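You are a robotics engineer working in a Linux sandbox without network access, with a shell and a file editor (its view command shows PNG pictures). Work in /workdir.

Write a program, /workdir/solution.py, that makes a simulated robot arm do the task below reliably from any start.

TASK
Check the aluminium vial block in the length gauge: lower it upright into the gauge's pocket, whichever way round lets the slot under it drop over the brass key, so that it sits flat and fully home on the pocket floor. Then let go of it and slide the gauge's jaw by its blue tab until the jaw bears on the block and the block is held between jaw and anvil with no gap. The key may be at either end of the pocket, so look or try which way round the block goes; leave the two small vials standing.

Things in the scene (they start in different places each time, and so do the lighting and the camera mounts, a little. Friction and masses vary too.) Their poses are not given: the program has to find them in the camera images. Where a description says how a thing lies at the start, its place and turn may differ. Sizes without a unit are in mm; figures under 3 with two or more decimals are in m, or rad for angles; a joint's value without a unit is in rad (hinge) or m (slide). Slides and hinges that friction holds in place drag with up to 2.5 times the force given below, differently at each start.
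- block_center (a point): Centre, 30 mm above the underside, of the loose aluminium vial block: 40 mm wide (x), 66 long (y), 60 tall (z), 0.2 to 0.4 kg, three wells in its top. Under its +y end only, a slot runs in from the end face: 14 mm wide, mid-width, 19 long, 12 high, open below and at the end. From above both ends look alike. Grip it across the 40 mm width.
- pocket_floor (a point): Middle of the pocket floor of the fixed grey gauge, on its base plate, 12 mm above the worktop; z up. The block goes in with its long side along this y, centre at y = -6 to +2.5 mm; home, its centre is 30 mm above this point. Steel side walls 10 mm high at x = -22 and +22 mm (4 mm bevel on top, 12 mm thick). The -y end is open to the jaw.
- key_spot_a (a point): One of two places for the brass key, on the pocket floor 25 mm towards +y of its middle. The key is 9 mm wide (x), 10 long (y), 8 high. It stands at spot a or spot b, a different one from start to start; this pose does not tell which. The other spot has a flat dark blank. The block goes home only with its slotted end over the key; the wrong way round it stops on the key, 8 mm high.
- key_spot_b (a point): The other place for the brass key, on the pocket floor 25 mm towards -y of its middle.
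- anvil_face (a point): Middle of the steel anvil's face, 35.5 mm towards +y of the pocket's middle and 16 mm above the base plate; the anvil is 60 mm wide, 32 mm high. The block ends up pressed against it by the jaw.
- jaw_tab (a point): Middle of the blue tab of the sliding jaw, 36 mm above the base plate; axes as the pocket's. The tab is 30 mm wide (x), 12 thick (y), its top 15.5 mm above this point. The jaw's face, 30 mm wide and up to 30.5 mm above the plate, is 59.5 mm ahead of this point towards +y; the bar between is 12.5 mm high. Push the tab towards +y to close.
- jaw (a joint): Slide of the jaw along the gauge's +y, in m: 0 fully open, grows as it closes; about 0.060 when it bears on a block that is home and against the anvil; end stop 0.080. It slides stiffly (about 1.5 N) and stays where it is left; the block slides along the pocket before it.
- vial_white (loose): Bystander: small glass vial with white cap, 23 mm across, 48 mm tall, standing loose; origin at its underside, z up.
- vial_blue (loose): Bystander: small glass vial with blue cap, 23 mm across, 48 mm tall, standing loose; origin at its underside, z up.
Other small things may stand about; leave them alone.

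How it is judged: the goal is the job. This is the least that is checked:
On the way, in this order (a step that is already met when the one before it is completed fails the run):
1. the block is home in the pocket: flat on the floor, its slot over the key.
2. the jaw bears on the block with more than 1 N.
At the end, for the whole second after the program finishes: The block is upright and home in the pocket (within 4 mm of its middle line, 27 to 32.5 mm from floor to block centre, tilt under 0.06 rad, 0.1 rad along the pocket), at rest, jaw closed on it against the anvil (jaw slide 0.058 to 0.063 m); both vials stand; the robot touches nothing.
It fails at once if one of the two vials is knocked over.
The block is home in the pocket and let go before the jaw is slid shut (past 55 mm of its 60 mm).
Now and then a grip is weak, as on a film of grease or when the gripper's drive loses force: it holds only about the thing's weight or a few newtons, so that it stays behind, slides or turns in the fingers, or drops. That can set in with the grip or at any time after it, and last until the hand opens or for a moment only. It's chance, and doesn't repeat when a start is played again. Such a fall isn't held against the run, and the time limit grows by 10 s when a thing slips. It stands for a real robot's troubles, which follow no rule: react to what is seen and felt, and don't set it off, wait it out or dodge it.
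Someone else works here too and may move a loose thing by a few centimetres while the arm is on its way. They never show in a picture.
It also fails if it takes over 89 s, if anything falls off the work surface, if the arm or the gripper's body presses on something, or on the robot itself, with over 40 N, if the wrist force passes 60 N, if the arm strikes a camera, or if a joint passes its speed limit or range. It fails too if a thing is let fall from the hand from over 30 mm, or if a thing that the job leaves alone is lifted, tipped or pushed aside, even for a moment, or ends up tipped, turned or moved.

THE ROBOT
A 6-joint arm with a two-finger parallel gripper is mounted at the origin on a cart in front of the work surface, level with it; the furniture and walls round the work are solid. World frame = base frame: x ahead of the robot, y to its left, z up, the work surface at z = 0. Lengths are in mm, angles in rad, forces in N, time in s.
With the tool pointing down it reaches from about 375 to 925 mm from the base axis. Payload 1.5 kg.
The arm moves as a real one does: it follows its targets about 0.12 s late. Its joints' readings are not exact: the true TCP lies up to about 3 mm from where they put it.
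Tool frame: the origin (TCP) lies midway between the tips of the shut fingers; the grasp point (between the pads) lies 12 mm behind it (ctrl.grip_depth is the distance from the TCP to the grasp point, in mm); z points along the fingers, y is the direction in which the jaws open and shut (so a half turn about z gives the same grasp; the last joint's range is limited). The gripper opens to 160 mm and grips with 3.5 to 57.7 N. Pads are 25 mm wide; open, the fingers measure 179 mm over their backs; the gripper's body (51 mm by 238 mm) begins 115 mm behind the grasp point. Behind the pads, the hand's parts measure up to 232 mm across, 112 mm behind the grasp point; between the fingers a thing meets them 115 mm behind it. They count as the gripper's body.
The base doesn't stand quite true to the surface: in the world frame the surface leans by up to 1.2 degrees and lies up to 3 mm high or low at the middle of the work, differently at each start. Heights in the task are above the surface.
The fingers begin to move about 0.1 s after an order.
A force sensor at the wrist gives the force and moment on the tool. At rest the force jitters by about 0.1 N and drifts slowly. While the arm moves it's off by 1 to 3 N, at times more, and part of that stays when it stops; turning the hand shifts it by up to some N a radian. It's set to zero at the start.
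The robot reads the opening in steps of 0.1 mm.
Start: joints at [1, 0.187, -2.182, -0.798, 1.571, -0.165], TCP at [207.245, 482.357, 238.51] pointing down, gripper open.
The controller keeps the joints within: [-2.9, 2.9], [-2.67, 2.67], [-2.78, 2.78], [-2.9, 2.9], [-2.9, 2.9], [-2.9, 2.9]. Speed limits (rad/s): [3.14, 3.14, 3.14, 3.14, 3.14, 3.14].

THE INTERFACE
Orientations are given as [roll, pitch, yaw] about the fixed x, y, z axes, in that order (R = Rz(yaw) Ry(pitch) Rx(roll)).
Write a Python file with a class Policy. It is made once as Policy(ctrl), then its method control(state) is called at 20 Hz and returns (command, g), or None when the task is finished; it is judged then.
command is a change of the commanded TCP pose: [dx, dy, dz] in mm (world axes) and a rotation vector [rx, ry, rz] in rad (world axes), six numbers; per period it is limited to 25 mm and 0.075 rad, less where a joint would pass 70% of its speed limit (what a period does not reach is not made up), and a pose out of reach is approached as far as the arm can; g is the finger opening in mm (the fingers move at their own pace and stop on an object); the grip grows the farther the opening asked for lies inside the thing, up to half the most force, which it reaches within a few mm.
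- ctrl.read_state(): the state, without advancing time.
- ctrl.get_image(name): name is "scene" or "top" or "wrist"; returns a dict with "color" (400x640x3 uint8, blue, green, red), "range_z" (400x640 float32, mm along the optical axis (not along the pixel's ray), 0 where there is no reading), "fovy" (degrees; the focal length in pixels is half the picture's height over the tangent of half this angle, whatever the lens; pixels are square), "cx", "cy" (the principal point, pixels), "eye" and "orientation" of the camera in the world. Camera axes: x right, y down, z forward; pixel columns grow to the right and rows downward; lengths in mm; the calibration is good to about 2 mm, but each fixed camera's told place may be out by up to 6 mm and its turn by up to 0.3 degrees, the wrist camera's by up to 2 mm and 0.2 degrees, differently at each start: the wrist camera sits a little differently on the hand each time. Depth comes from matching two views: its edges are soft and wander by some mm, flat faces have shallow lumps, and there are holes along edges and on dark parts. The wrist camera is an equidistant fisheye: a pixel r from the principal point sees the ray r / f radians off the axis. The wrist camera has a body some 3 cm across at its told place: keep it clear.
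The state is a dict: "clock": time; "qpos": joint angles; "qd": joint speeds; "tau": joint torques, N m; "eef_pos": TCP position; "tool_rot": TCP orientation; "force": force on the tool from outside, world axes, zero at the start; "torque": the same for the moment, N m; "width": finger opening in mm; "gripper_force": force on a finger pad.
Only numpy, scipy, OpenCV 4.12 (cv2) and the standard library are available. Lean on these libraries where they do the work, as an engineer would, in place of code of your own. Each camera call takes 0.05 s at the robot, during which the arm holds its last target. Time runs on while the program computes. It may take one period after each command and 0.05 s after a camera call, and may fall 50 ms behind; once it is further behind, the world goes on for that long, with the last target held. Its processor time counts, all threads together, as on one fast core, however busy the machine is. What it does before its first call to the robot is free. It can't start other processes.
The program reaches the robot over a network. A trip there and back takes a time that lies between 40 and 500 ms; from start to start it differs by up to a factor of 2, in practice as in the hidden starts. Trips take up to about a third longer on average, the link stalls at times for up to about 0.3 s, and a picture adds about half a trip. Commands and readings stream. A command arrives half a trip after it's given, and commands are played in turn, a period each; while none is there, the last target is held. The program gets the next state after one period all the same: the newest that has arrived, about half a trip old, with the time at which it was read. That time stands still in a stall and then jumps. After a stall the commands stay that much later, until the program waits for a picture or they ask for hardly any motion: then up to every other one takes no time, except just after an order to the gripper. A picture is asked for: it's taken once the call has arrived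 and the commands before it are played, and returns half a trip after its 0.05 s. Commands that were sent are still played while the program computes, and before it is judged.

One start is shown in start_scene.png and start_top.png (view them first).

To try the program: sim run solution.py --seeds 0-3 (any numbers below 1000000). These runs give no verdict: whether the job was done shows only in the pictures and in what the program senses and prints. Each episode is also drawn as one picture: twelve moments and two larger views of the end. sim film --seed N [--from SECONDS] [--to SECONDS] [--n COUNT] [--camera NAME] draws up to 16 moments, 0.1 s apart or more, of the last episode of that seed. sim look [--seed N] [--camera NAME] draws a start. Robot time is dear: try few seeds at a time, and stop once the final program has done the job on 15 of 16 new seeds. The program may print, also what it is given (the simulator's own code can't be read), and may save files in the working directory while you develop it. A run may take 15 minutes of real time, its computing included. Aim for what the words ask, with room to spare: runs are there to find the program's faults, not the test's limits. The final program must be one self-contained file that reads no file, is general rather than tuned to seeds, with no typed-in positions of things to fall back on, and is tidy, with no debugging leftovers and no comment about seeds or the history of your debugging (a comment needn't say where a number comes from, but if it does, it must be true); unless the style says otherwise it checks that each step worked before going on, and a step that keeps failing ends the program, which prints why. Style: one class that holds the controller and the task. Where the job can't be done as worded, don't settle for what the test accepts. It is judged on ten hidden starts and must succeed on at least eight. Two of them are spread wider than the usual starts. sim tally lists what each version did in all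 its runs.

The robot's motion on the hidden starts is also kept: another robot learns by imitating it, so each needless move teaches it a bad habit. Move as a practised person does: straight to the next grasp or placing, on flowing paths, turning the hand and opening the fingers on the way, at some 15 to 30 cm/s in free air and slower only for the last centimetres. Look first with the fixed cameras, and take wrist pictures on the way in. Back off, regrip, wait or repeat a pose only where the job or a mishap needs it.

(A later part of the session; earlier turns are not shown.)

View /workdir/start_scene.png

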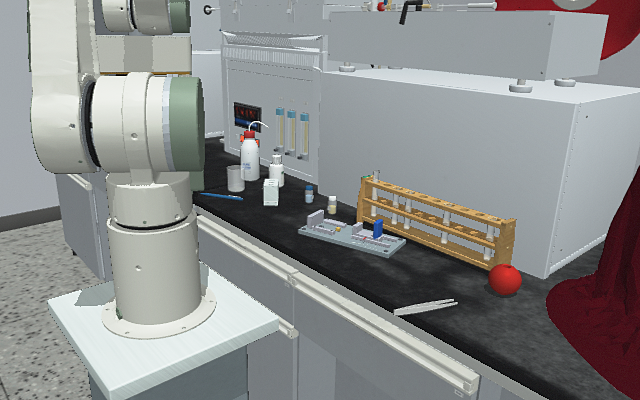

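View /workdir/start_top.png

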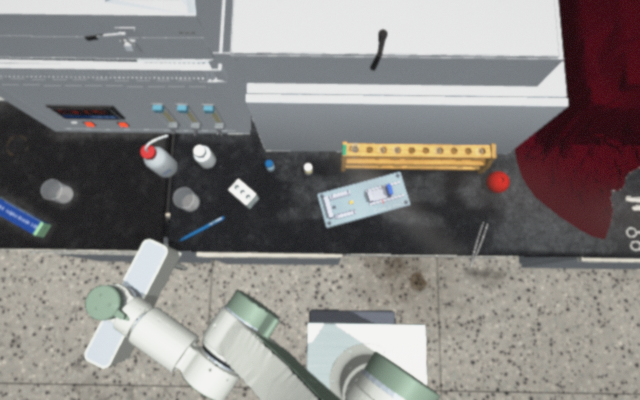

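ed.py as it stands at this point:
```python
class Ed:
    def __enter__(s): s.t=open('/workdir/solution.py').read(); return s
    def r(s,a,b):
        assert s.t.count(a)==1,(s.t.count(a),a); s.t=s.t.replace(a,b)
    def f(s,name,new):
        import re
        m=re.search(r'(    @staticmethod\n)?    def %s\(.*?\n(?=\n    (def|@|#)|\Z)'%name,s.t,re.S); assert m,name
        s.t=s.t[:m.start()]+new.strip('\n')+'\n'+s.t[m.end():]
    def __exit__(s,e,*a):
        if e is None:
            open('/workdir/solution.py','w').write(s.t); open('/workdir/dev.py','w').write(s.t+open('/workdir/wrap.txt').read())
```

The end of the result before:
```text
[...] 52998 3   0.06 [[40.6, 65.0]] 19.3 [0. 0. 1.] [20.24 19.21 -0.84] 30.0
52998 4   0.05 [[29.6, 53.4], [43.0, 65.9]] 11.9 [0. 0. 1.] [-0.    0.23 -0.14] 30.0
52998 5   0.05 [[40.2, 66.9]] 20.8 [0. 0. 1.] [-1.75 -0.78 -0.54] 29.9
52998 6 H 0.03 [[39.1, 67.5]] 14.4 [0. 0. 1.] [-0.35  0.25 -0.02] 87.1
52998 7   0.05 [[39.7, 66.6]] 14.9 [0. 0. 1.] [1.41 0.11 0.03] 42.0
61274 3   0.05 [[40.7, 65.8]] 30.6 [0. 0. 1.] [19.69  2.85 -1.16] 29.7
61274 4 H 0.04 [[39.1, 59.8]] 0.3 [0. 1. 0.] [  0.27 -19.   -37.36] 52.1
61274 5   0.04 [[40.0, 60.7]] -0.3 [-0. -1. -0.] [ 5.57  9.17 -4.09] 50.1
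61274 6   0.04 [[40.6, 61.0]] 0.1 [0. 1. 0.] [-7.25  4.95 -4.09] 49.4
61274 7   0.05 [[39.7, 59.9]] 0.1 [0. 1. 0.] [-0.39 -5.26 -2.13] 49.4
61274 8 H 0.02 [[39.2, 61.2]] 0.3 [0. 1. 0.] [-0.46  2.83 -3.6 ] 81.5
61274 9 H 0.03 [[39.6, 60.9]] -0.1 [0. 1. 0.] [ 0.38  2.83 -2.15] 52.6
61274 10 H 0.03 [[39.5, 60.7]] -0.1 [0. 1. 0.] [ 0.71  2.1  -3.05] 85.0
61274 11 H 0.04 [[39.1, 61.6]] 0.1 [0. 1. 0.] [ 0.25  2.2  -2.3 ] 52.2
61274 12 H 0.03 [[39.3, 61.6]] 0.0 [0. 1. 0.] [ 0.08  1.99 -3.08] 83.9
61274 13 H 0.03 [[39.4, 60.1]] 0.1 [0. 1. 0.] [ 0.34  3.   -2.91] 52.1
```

```bash
cd /workdir; python3 - <<'E'
from ed import Ed
with Ed() as e: e.r("best, best_error = None, 12.0","best, best_error = None, 9.0")
E
for p in "14 95" "15 65" "16 35"; do set -- $p; (cat dev.py drop.txt; echo DIST=$2) > devd.py; sim run devd.py --seeds $1-$1; done
```

```text
seed 14: ran (47.46 s, 1.48 s of it while the program computed)
  peaks (forces smoothed over 0.04 s; joint_speed as a share of its limit): {'wrist_N': 26.74, 'joint_speed': 0.7}
  printed:
       slot -0.0   slot -8.01.0 grasp [439.18 326.6   33.18  -0.55  -0.     0.01] 40.0 76.0 24 False room 18.0
       found [ 75. 291.]    slot -8.03.0 look True dB [-0.65 -5.57 -1.58] dG [ 1.21 -4.81 -3.01] in gauge [ 84.41 354.87  18.  ] up [0. 0. 1.] yaw -0.816 tilt 0.000
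    3.0 grasp [438.68 320.94  14.6   -0.53   0.     0.01] 40.0 76.0 41 False room 18.0
       found [ 94. 177.] 6.9 inhand False dgrip [0. 0. 0.] rot 0.000 dG [0.1  0.04 1.88] ev -16.0
       found [ 95. 189.] 7.1 inhand False dgrip [0. 0. 0.] rot 0.000 dG [ 0.06 -0.1   0.02] ev -16.0
    The block slipped out of the fingers.
       found [ 94. 217.] 7.8 look True dB [ 27.28 105.07 -66.81] dG [-0.02 -0.14  0.03] in gauge [ 55.97 114.07   8.15] up [-1. -0. -0.] yaw 1.285 tilt 1.573
    7.8 grasp [464.82  80.32  15.49   1.51  -0.01   0.63] 66.0 102.0 38.35533905932737 True room 6.0
       found [45. 16.] 9.2 look True dB [ 0.65  0.42 -0.89] dG [ 0.    0.   -0.93] in gauge [ 56.73 114.33   8.08] up [-1. -0. -0.] yaw 1.285 tilt 1.574
    9.2 grasp [465.48  80.74  14.6    1.51  -0.01   0.63] 66.0 102.0 38.35533905932737 True room 6.0
    12.9 lowered 1.1 dF [ 2.76  4.08 10.12]
       found [0. 0.] 13.5 look False dB [0. 0. 0.] dG [0.   0.   1.53] in gauge [ 78.74 211.17  17.89] up [0. 0. 1.] yaw 1.297 tilt 0.006
       found [90. 64.] 15.3 look True dB [ 0.12  1.75 -1.4 ] dG [ 0.13 -0.93 -1.99] in gauge [ 79.89 213.6   18.16] up [-0. -0. -1.] yaw -1.303 tilt 3.137
    15.3 grasp [465.9  181.09  31.97   1.52  -0.01  -0.01] 66.0 102.0 25 True room 18.0
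    18.7 lowered -0.2 dF [2.   1.89 4.52]
       found [0. 0.] 19.6 look True dB [-0.52 -0.25  1.08] dG [0.   0.   0.66] in gauge [104.95 233.55  18.24] up [-0. -0. -1.] yaw -1.304 tilt 3.139
    19.6 grasp [486.81 205.98  24.44  -0.04  -0.     0.64] 40.0 76.0 47.54772721475249 True room 18.0
       found [ 58. 315.] 22.2 look True dB [-0.06  1.46 -0.74] dG [ 0.28 -0.37 -0.4 ] in gauge [105.56 235.14  18.19] up [-0. -0. -1.] yaw -1.307 tilt 3.137
    22.2 grasp [486.77 207.43  23.71  -0.04  -0.01   0.65] 40.0 76.0 47.54772721475249 True room 18.0
    26.2 lowered 2.3 dF [ 3.87  1.5  17.42]
       found [0. 0.] 26.8 look False dB [0. 0. 0.] dG [0.  0.  1.5] in gauge [110.39 233.53  21.99] up [0. 1. 0.] yaw -0.083 tilt 1.632
       found [0. 0.] 28.7 look True dB [ 1.91  0.6  -2.35] dG [ 0.    0.   -1.88] in gauge [112.44 233.7   21.18] up [0. 1. 0.] yaw 0.001 tilt 1.568
    28.7 grasp [493.04 208.38  26.68   1.51  -0.01   0.63] 40.0 76.0 47.54772721475249 True room 16.0
       found [0. 0.] 30.1 look True dB [0.76 1.4  0.26] dG [0.  0.  0.1] in gauge [113.57 234.86  21.19] up [0. 1. 0.] yaw -0.001 tilt 1.568
    30.1 grasp [493.82 209.77  26.93   1.52  -0.01   0.63] 40.0 76.0 47.54772721475249 True room 16.0
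    33.7 lowered 1.3 dF [ 3.47  1.26 11.5 ]
       found [ 2. 83.] 34.2 look False dB [0. 0. 0.] dG [0.33 0.07 1.78] in gauge [ 93.4  239.51  18.15] up [0. 0. 1.] yaw 0.275 tilt 0.091
       found [0. 0.]    slot 5.036.1 look True dB [ 2.26  4.68 -1.7 ] dG [ 0.    0.   -1.89] in gauge [ 96.63 243.63  18.  ] up [0. 0. 1.] yaw 0.231 tilt 0.000
    36.1 grasp [479.42 213.17  15.64   1.55  -0.01  -0.  ] 40.0 76.0 41 False room 18.0
       found [ 93. 151.] 39.5 inhand True dgrip [-0.33  0.25 -2.95] rot 0.064 dG [-0.7   1.19  1.41] ev 5.0
    40.6 lowered 3.4 dF [5.33 2.42 5.31]
       found [ 94. 140.] 41.2 look True dB [-0.65  1.78 -2.87] dG [ 0.06 -0.26  0.21] in gauge [ 1.14 -1.33 30.25] up [0. 0. 1.] yaw -0.013 tilt 0.001
    46.0 tab -88.97696697724169
       found [112. 398.] 46.0 tab -88.97696697724169
    Done: the block is home and the jaw bears on it.
    run 50322 compute [0.44, 0.12, 0.15, 0.1, 0.12, 0.09, 0.22, 0.05, 0.14, 0.09, 0.09, 0.07, 0.09, 0.1, 0.05, 0.11, 0.08, 0.25]
seed 14 drawn, picture: /workdir/pics/film_40_14.png
1 run
seed 15: ran (15.59 s, 0.68 s of it while the program computed)
  peaks (forces smoothed over 0.04 s; joint_speed as a share of its limit): {'wrist_N': 19.88, 'joint_speed': 0.57}
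  printed:
       slot -0.0   slot 0.00.7 grasp [433.85 181.35  18.    -0.42   0.02  -0.01] 40.0 76.0 41 False room 18.0
       found [124. 359.]    slot -8.02.8 look True dB [ 0.45 -0.23 -0.13] dG [ 1.68  2.09 -0.59] in gauge [-79.37 196.92  18.  ] up [0. 0. 1.] yaw -1.465 tilt 0.000
    2.8 grasp [434.34 181.15  17.87  -0.37   0.02  -0.01] 40.0 76.0 41 False room 18.0
       found [ 91. 115.] 6.1 inhand True dgrip [ 0.3  -2.09 19.56] rot 0.591 dG [-3.17 -3.12  1.3 ] ev -8.0
    8.9 lowered 0.8 dF [4.12 3.79 6.9 ]
       found [123. 186.] 9.9 look True dB [-2.63  0.07 -1.59] dG [-0.43  1.32 -0.52] in gauge [-0.69 -3.61 29.77] up [0. 0. 1.] yaw -0.022 tilt 0.006
    14.2 tab -89.09965423960884
       found [111. 332.] 14.2 tab -89.09965423960884
    Done: the block is home and the jaw bears on it.
    run 46904 compute [0.4, 0.16, 0.13, 0.07, 0.26]
seed 15 drawn, picture: /workdir/pics/film_41_15.png
1 run
seed 16: ran (42.06 s, 1.51 s of it while the program computed)
  peaks (forces smoothed over 0.04 s; joint_speed as a share of its limit): {'wrist_N': 26.95, 'joint_speed': 0.48}; upsets: ['vial_block was moved 20 mm at 1.8 s']
  printed:
       slot -0.0   slot 0.00.8 grasp [514.31 392.8   28.66  -0.06  -0.01   0.  ] 40.0 76.0 33 False room 18.0
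       found [ 57. 204.]    slot -3.52.8 look True dB [19.69  2.89 -0.87] dG [ 3.92  9.53 -3.05] in gauge [ 11.06 420.96  18.  ] up [0. 0. 1.] yaw -1.502 tilt 0.000
    2.8 grasp [533.93 395.65  19.79  -0.02  -0.01  -0.01] 40.0 76.0 41 False room 18.0
       found [ 94. 267.] 6.8 inhand True dgrip [20.72  2.46 37.93] rot 1.563 dG [ 0.59 -1.18  0.88] ev -3.5
    The block has shifted too far in the fingers.
    11.3 lowered 0.6 dF [0.96 2.15 4.92]
       found [ 94. 114.] 12.1 look True dB [ 4.55 12.98 -1.38] dG [ 0.07 -0.77 -0.36] in gauge [-12.42 140.12  20.72] up [0. 1. 0.] yaw 0.001 tilt 1.568
    12.1 grasp [487.68 116.04  44.4   -1.66  -0.     0.01] 40.0 76.0 25 True room 18.0
    15.1 lowered -0.2 dF [1.73 1.88 4.77]
       found [94. 90.] 15.8 look True dB [ 1.43  0.02 -0.08] dG [-0.46  0.17 -0.02] in gauge [-51.96 161.71  20.71] up [0. 1. 0.] yaw 0.000 tilt 1.571
    15.8 grasp [449.07 141.81  33.17  -1.67  -0.    -0.63] 40.0 76.0 47.54772721475249 True room 18.0
       found [24. 41.] 17.6 look True dB [ 0.24 -0.87  4.08] dG [0.   0.   1.28] in gauge [-51.6  160.84  23.69] up [-0. -0. -1.] yaw -0.021 tilt 3.138
    17.6 grasp [449.31 140.94  37.25  -1.68  -0.    -0.63] 40.0 76.0 47.54772721475249 True room 18.0
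    22.8 lowered -6.1 dF [1.4  1.44 3.07]
       found [104. 311.]    slot -8.023.4 look True dB [ 0.86 -3.79 -0.28] dG [-0.23  1.07 -3.43] in gauge [-30.99 157.67  18.  ] up [0. 0. 1.] yaw 0.019 tilt 0.000
    23.4 grasp [470.02 136.3   20.4   -1.68  -0.01   0.01] 40.0 76.0 41 False room 18.0
       found [ 93. 134.]    slot -8.025.4 look True dB [0.36 0.81 2.2 ] dG [ 0.73 -1.03  2.13] in gauge [-31.7  159.44  18.  ] up [0. 0. 1.] yaw 0.020 tilt 0.000
    25.4 grasp [470.41 137.11  22.6   -1.68  -0.     0.01] 40.0 76.0 41 False room 18.0
    The grip has gone weak.
    30.5 lowered -6.2 dF [2.05 0.7  2.84]
       found [95. 84.]    slot -8.031.0 look True dB [1.2  4.24 6.14] dG [-0.32 -0.26 -0.04] in gauge [-29.04 158.52  18.  ] up [0. 0. 1.] yaw 0.023 tilt 0.000
    31.0 grasp [472.2  135.65  22.6   -1.68  -0.     0.01] 40.0 76.0 41 False room 18.0
       found [ 94. 271.] 33.3 inhand True dgrip [ 0.05 -0.66  0.83] rot 0.000 dG [-0.01  0.76  0.45] ev -24.0
    35.3 lowered -0.2 dF [1.39 1.95 4.37]
       found [ 14. 205.] 36.0 look True dB [ 0.96 -0.2  -0.05] dG [ 0.24 -0.02  0.15] in gauge [ 1.45 -1.9  29.57] up [0. 0. 1.] yaw 0.002 tilt 0.001
    40.6 tab -90.91578384468482
       found [ 95. 261.] 40.6 tab -90.91578384468482
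    Done: the block is home and the jaw bears on it.
    run 45690 compute [0.3, 0.1, 0.17, 0.09, 0.12, 0.1, 0.09, 0.14, 0.12, 0.1, 0.1, 0.22]
seed 16 drawn, picture: /workdir/pics/film_42_16.png
1 run
```

```bash
cd /workdir; python3 - <<'E'
from ed import Ed
with Ed() as e:
    e.f("step_lengths",'''
    def step_lengths(self, path):
        """Each step as a length, by whichever takes longest: shifting TCP or wrist, turning, or the last joint."""
        frames = self.frame_of(path)
        wrist = frames[:, :3, 3] - WRIST_TO_TCP * frames[:, :3, 2]
        last_joint = path[:, 3] - self.base_angle(frames)[0]
        parts = (path[:, :3], wrist, path[:, 3:] * MM_PER_RAD * [1, 1.8, 1.8], last_joint[:, None] * 0.8 * MM_PER_RAD)
        return np.max([np.linalg.norm(np.diff(part, axis=0), axis=1) for part in parts], axis=0)
''')
    e.f("drop_path",'''
    def drop_path(self, goal, height):
        """Line up above the goal and come straight down on it from the given height."""
        room = self.pose[2] - goal[2]
        above = [goal + [0, 0, z, 0, 0, 0] for z in (min(height + 10, 0.95 * room), min(height - 10, 0.8 * room))]
        return self.spline([self.pose, *above, goal])
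''')
    e.r('''            offset = goal - self.pose
            if not in_view or np.hypot(*offset[:2]) > 60 or np.linalg.norm(offset[3:]) > 0.6:
''','''            offset = np.hypot(*(goal - self.pose)[:2]) + 60 * np.linalg.norm((goal - self.pose)[3:])
            if not in_view or offset > (75 if self.pose[2] > self.block_top() + 20 else 10):
''')
    e.r("yield from self.wait(1.5, lambda: self.firm() or not self.holding())","""yield from self.wait(1.5, lambda: self.state["gripper_force"] > 2 or not self.holding())
            yield from self.wait(0.3, self.firm)""")
    e.r('''            if self.holding() and grip_failing():
                print("The grip has gone weak.")
                break
            seen = self.holding() and (self.look_in_hand() or self.look_in_hand())
''','''            weak = grip_failing()
            seen = self.holding() and (self.look_in_hand() or self.look_in_hand())
''')
    e.r('''            if not seen or not self.grip_is_sound(seat):
                print("The block has shifted too far in the fingers.")''','''            if weak or not seen or not self.grip_is_sound(seat):
                print("The grip has gone weak." if weak else "The block has shifted too far in the fingers.")''')
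    e.r("doubt=25)","doubt=5 if seen else 25)")
    e.r("        stops = 0\n\n","        stops, seen = 0, True\n\n")
    e.r('''            if self.state["force"][2] - rest > 4.5 or not self.holding() or self.pose[2] < goal[2] - 7:''','''            lowest = goal[2] - (7 if self.firm() else 1.5)  # a weak grip slides instead of pressing
            if self.state["force"][2] - rest > 4.5 or not self.holding() or self.pose[2] < lowest:''')
    e.r("beside.max(axis=2).min(axis=1))","beside.max(axis=2).min(axis=1) + 5)")
    e.r("            if cost >= best_cost:\n                break\n            cost += self.path_risk","            if cost >= best_cost - 0.1:\n                break\n            cost += self.path_risk")
    e.r('''                if axes[2, 2]:  # only''','''                if self.grip is None and not self.over_gauge(face[:3, 3], 35):  # it should rest on the worktop
                    error += min(abs(face[2, 3] - 2 * half[2] - self.table_z(face[:3, 3])), 4)
                if axes[2, 2]:  # only''')
    e.r('''        return self.grasps(np.cross(up, new_up), side, (np.abs(side) @ BLOCK_HALF + 3,), (0, 0.15, -0.15))
''','''        for grasp in self.grasps(np.cross(up, new_up), side, (np.abs(side) @ BLOCK_HALF + 3,), (0, 0.15, -0.15)):
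            grasp.cost += 1.5 * (grasp.frame[:3, 0] @ up > 0)  # from the low side the camera can check for the wells
            yield grasp
''')
E
sim run dev.py --seeds 17-21
```

```text
seed 17: ran (14.09 s, 0.65 s of it while the program computed)
  peaks (forces smoothed over 0.04 s; joint_speed as a share of its limit): {'wrist_N': 22.65, 'joint_speed': 0.46}
  printed:
       slot 0.0   slot 8.00.7 grasp [532.98 350.86  30.47   2.08  -0.01   0.01] 40.0 76.0 33 False room 14.0
       found [0. 0.]    slot 8.02.8 look True dB [ 2.5  -1.89  0.31] dG [ 0.   0.  -0.6] in gauge [ 90.29 429.16  18.  ] up [0. 0. 1.] yaw -0.603 tilt 0.000
    2.8 grasp [535.51 349.13  22.78   2.1   -0.01   0.01] 40.0 76.0 41 False room 14.0
       found [ 94. 147.] 6.7 inhand True dgrip [-0.   -0.74 -0.12] rot 0.000 dG [ 4.75 -0.62  1.76] ev 16.0
    8.2 lowered 0.4 dF [1.79 0.65 6.98]
       found [ 96. 152.] 8.7 look True dB [ 0.7  -0.15 -0.  ] dG [-0.12 -0.12  0.28] in gauge [ 1.73 -2.02 30.06] up [0. 0. 1.] yaw -0.003 tilt 0.001
    12.7 tab -88.75230289820269
       found [112. 395.] 12.7 tab -88.75230289820269
    Done: the block is home and the jaw bears on it.
    run 39197 compute [0.38, 0.1, 0.14, 0.08, 0.12]
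seed 18: ran (14.89 s, 0.55 s of it while the program computed)
  peaks (forces smoothed over 0.04 s; joint_speed as a share of its limit): {'wrist_N': 18.21, 'joint_speed': 0.3}; upsets: ['vial_block was moved 35 mm at 1.7 s']
  printed:
       slot -4.1   slot -3.50.7 grasp [468.75 420.16  13.75   1.34  -0.02   0.01] 40.0 76.0 41 False room 16.0
       found [0. 0.]    slot -8.02.7 look True dB [25.52  9.36  7.89] dG [0.   0.   7.29] in gauge [-131.11  483.88   18.  ] up [0. 0. 1.] yaw 0.004 tilt 0.000
    2.7 grasp [494.78 432.23  30.02   1.32  -0.01   0.26] 40.0 76.0 33 False room 18.0
       found [ 93. 101.] 6.9 inhand True dgrip [-0.99 -0.04  0.21] rot 0.000 dG [-3.24 -5.3   1.18] ev -15.6
    8.6 lowered 0.1 dF [1.5  2.26 4.78]
       found [ 94. 100.] 9.1 look True dB [ 0.54  0.39 -0.03] dG [-0.04  0.03  0.16] in gauge [ 1.37 -1.1  29.89] up [0. 0. 1.] yaw 0.006 tilt 0.001
    13.5 tab -89.49837755723745
       found [115. 398.] 13.5 tab -89.49837755723745
    Done: the block is home and the jaw bears on it.
    run 49866 compute [0.42, 0.1, 0.14, 0.07, 0.12, 0.05]
seed 19: ran (13.96 s, 0.57 s of it while the program computed)
  peaks (forces smoothed over 0.04 s; joint_speed as a share of its limit): {'wrist_N': 16.98, 'joint_speed': 0.29}
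  printed:
       slot -2.8   slot -8.00.8 grasp [477.95 345.59  21.26   1.51  -0.01   0.01] 40.0 76.0 41 False room 14.0
       found [0. 0.]    slot -8.02.9 look True dB [-6.63 -6.65 -2.09] dG [ 0.    0.   -2.55] in gauge [-71.94 289.95  18.  ] up [0. 0. 1.] yaw 0.231 tilt 0.000
    2.9 grasp [471.25 338.97  19.17   1.54  -0.01   0.01] 40.0 76.0 41 False room 14.0
       found [ 94. 148.] 6.1 inhand True dgrip [-1.03 -1.39  0.04] rot 0.000 dG [-4.65 -5.94  1.68] ev -18.8
    7.8 lowered 0.2 dF [1.75 1.21 7.26]
       found [ 93. 137.] 8.3 look True dB [ 0.51 -0.01  0.03] dG [-0.5   0.09  0.22] in gauge [ 1.78 -1.47 29.95] up [0. 0. 1.] yaw -0.008 tilt 0.001
    12.6 tab -88.7366124033467
       found [106. 385.] 12.6 tab -88.7366124033467
    Done: the block is home and the jaw bears on it.
    run 17705 compute [0.37, 0.1, 0.07, 0.15]
seed 20: ran (13.92 s, 0.48 s of it while the program computed)
  peaks (forces smoothed over 0.04 s; joint_speed as a share of its limit): {'wrist_N': 24.46, 'joint_speed': 0.29}; upsets: ['vial_block was moved 26 mm at 1.9 s']
  printed:
       slot 2.1   slot 0.00.7 grasp [393.68 152.11  24.33  -0.05  -0.02   0.02] 40.0 76.0 41 False room 14.0
       found [ 90. 402.]    slot 8.03.0 look True dB [-20.06  23.76  -5.89] dG [ 2.44  8.33 -7.91] in gauge [-86.95 252.13  18.  ] up [0. 0. 1.] yaw -1.432 tilt 0.000
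    3.0 grasp [373.56 175.96  18.44  -0.12  -0.01   0.01] 40.0 76.0 41 False room 18.0
       found [ 94. 324.] 6.2 inhand True dgrip [-0.66 -0.3   0.57] rot 0.000 dG [ 0.27 -0.68  1.09] ev 10.1
    8.1 lowered -0.1 dF [0.7  2.75 5.93]
       found [ 12. 253.] 8.5 look True dB [ 0.69 -0.09 -0.02] dG [0.05 0.   0.11] in gauge [ 1.46 -2.26 29.73] up [0. 0. 1.] yaw -0.002 tilt 0.001
    12.6 tab -89.44205441062641
       found [ 94. 262.] 12.6 tab -89.44205441062641
    Done: the block is home and the jaw bears on it.
    run 64343 compute [0.41, 0.1, 0.1, 0.07, 0.12]
seed 21: ran (14.02 s, 0.8 s of it while the program computed)
  peaks (forces smoothed over 0.04 s; joint_speed as a share of its limit): {'wrist_N': 16.98, 'joint_speed': 0.55}
  printed:
       slot -0.0   slot -8.00.7 grasp [454.97 290.83  26.03  -0.48  -0.01  -0.01] 40.0 76.0 41 False room 18.0
       found [ 87. 370.]    slot -8.02.6 look True dB [-6.43 -4.82 -6.85] dG [-2.93 -3.56 -6.17] in gauge [-91.96 328.02  18.  ] up [0. 0. 1.] yaw -1.321 tilt 0.000
    2.6 grasp [448.47 285.98  19.18  -0.49  -0.02  -0.01] 40.0 76.0 41 False room 18.0
       found [ 92. 149.] 6.3 inhand True dgrip [-0.04 -0.23  0.05] rot 0.000 dG [-1.49  0.83  0.59] ev -16.0
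    7.9 lowered 0.1 dF [1.15 1.4  5.85]
       found [ 94. 126.] 8.5 look True dB [ 0.69 -0.22 -0.03] dG [-0.23 -0.12  0.18] in gauge [ 1.77 -1.6  29.89] up [0. 0. 1.] yaw 0.002 tilt 0.002
    12.7 tab -88.95572947470781
       found [115. 368.] 12.7 tab -88.95572947470781
    Done: the block is home and the jaw bears on it.
    run 28072 compute [0.33, 0.16, 0.24, 0.11, 0.17]
seed 17 drawn, picture: /workdir/pics/film_47_17.png
seed 18 drawn, picture: /workdir/pics/film_47_18.png
seed 19 drawn, picture: /workdir/pics/film_47_19.png
seed 20 drawn, picture: /workdir/pics/film_47_20.png
seed 21 drawn, picture: /workdir/pics/film_47_21.png
5 run
```

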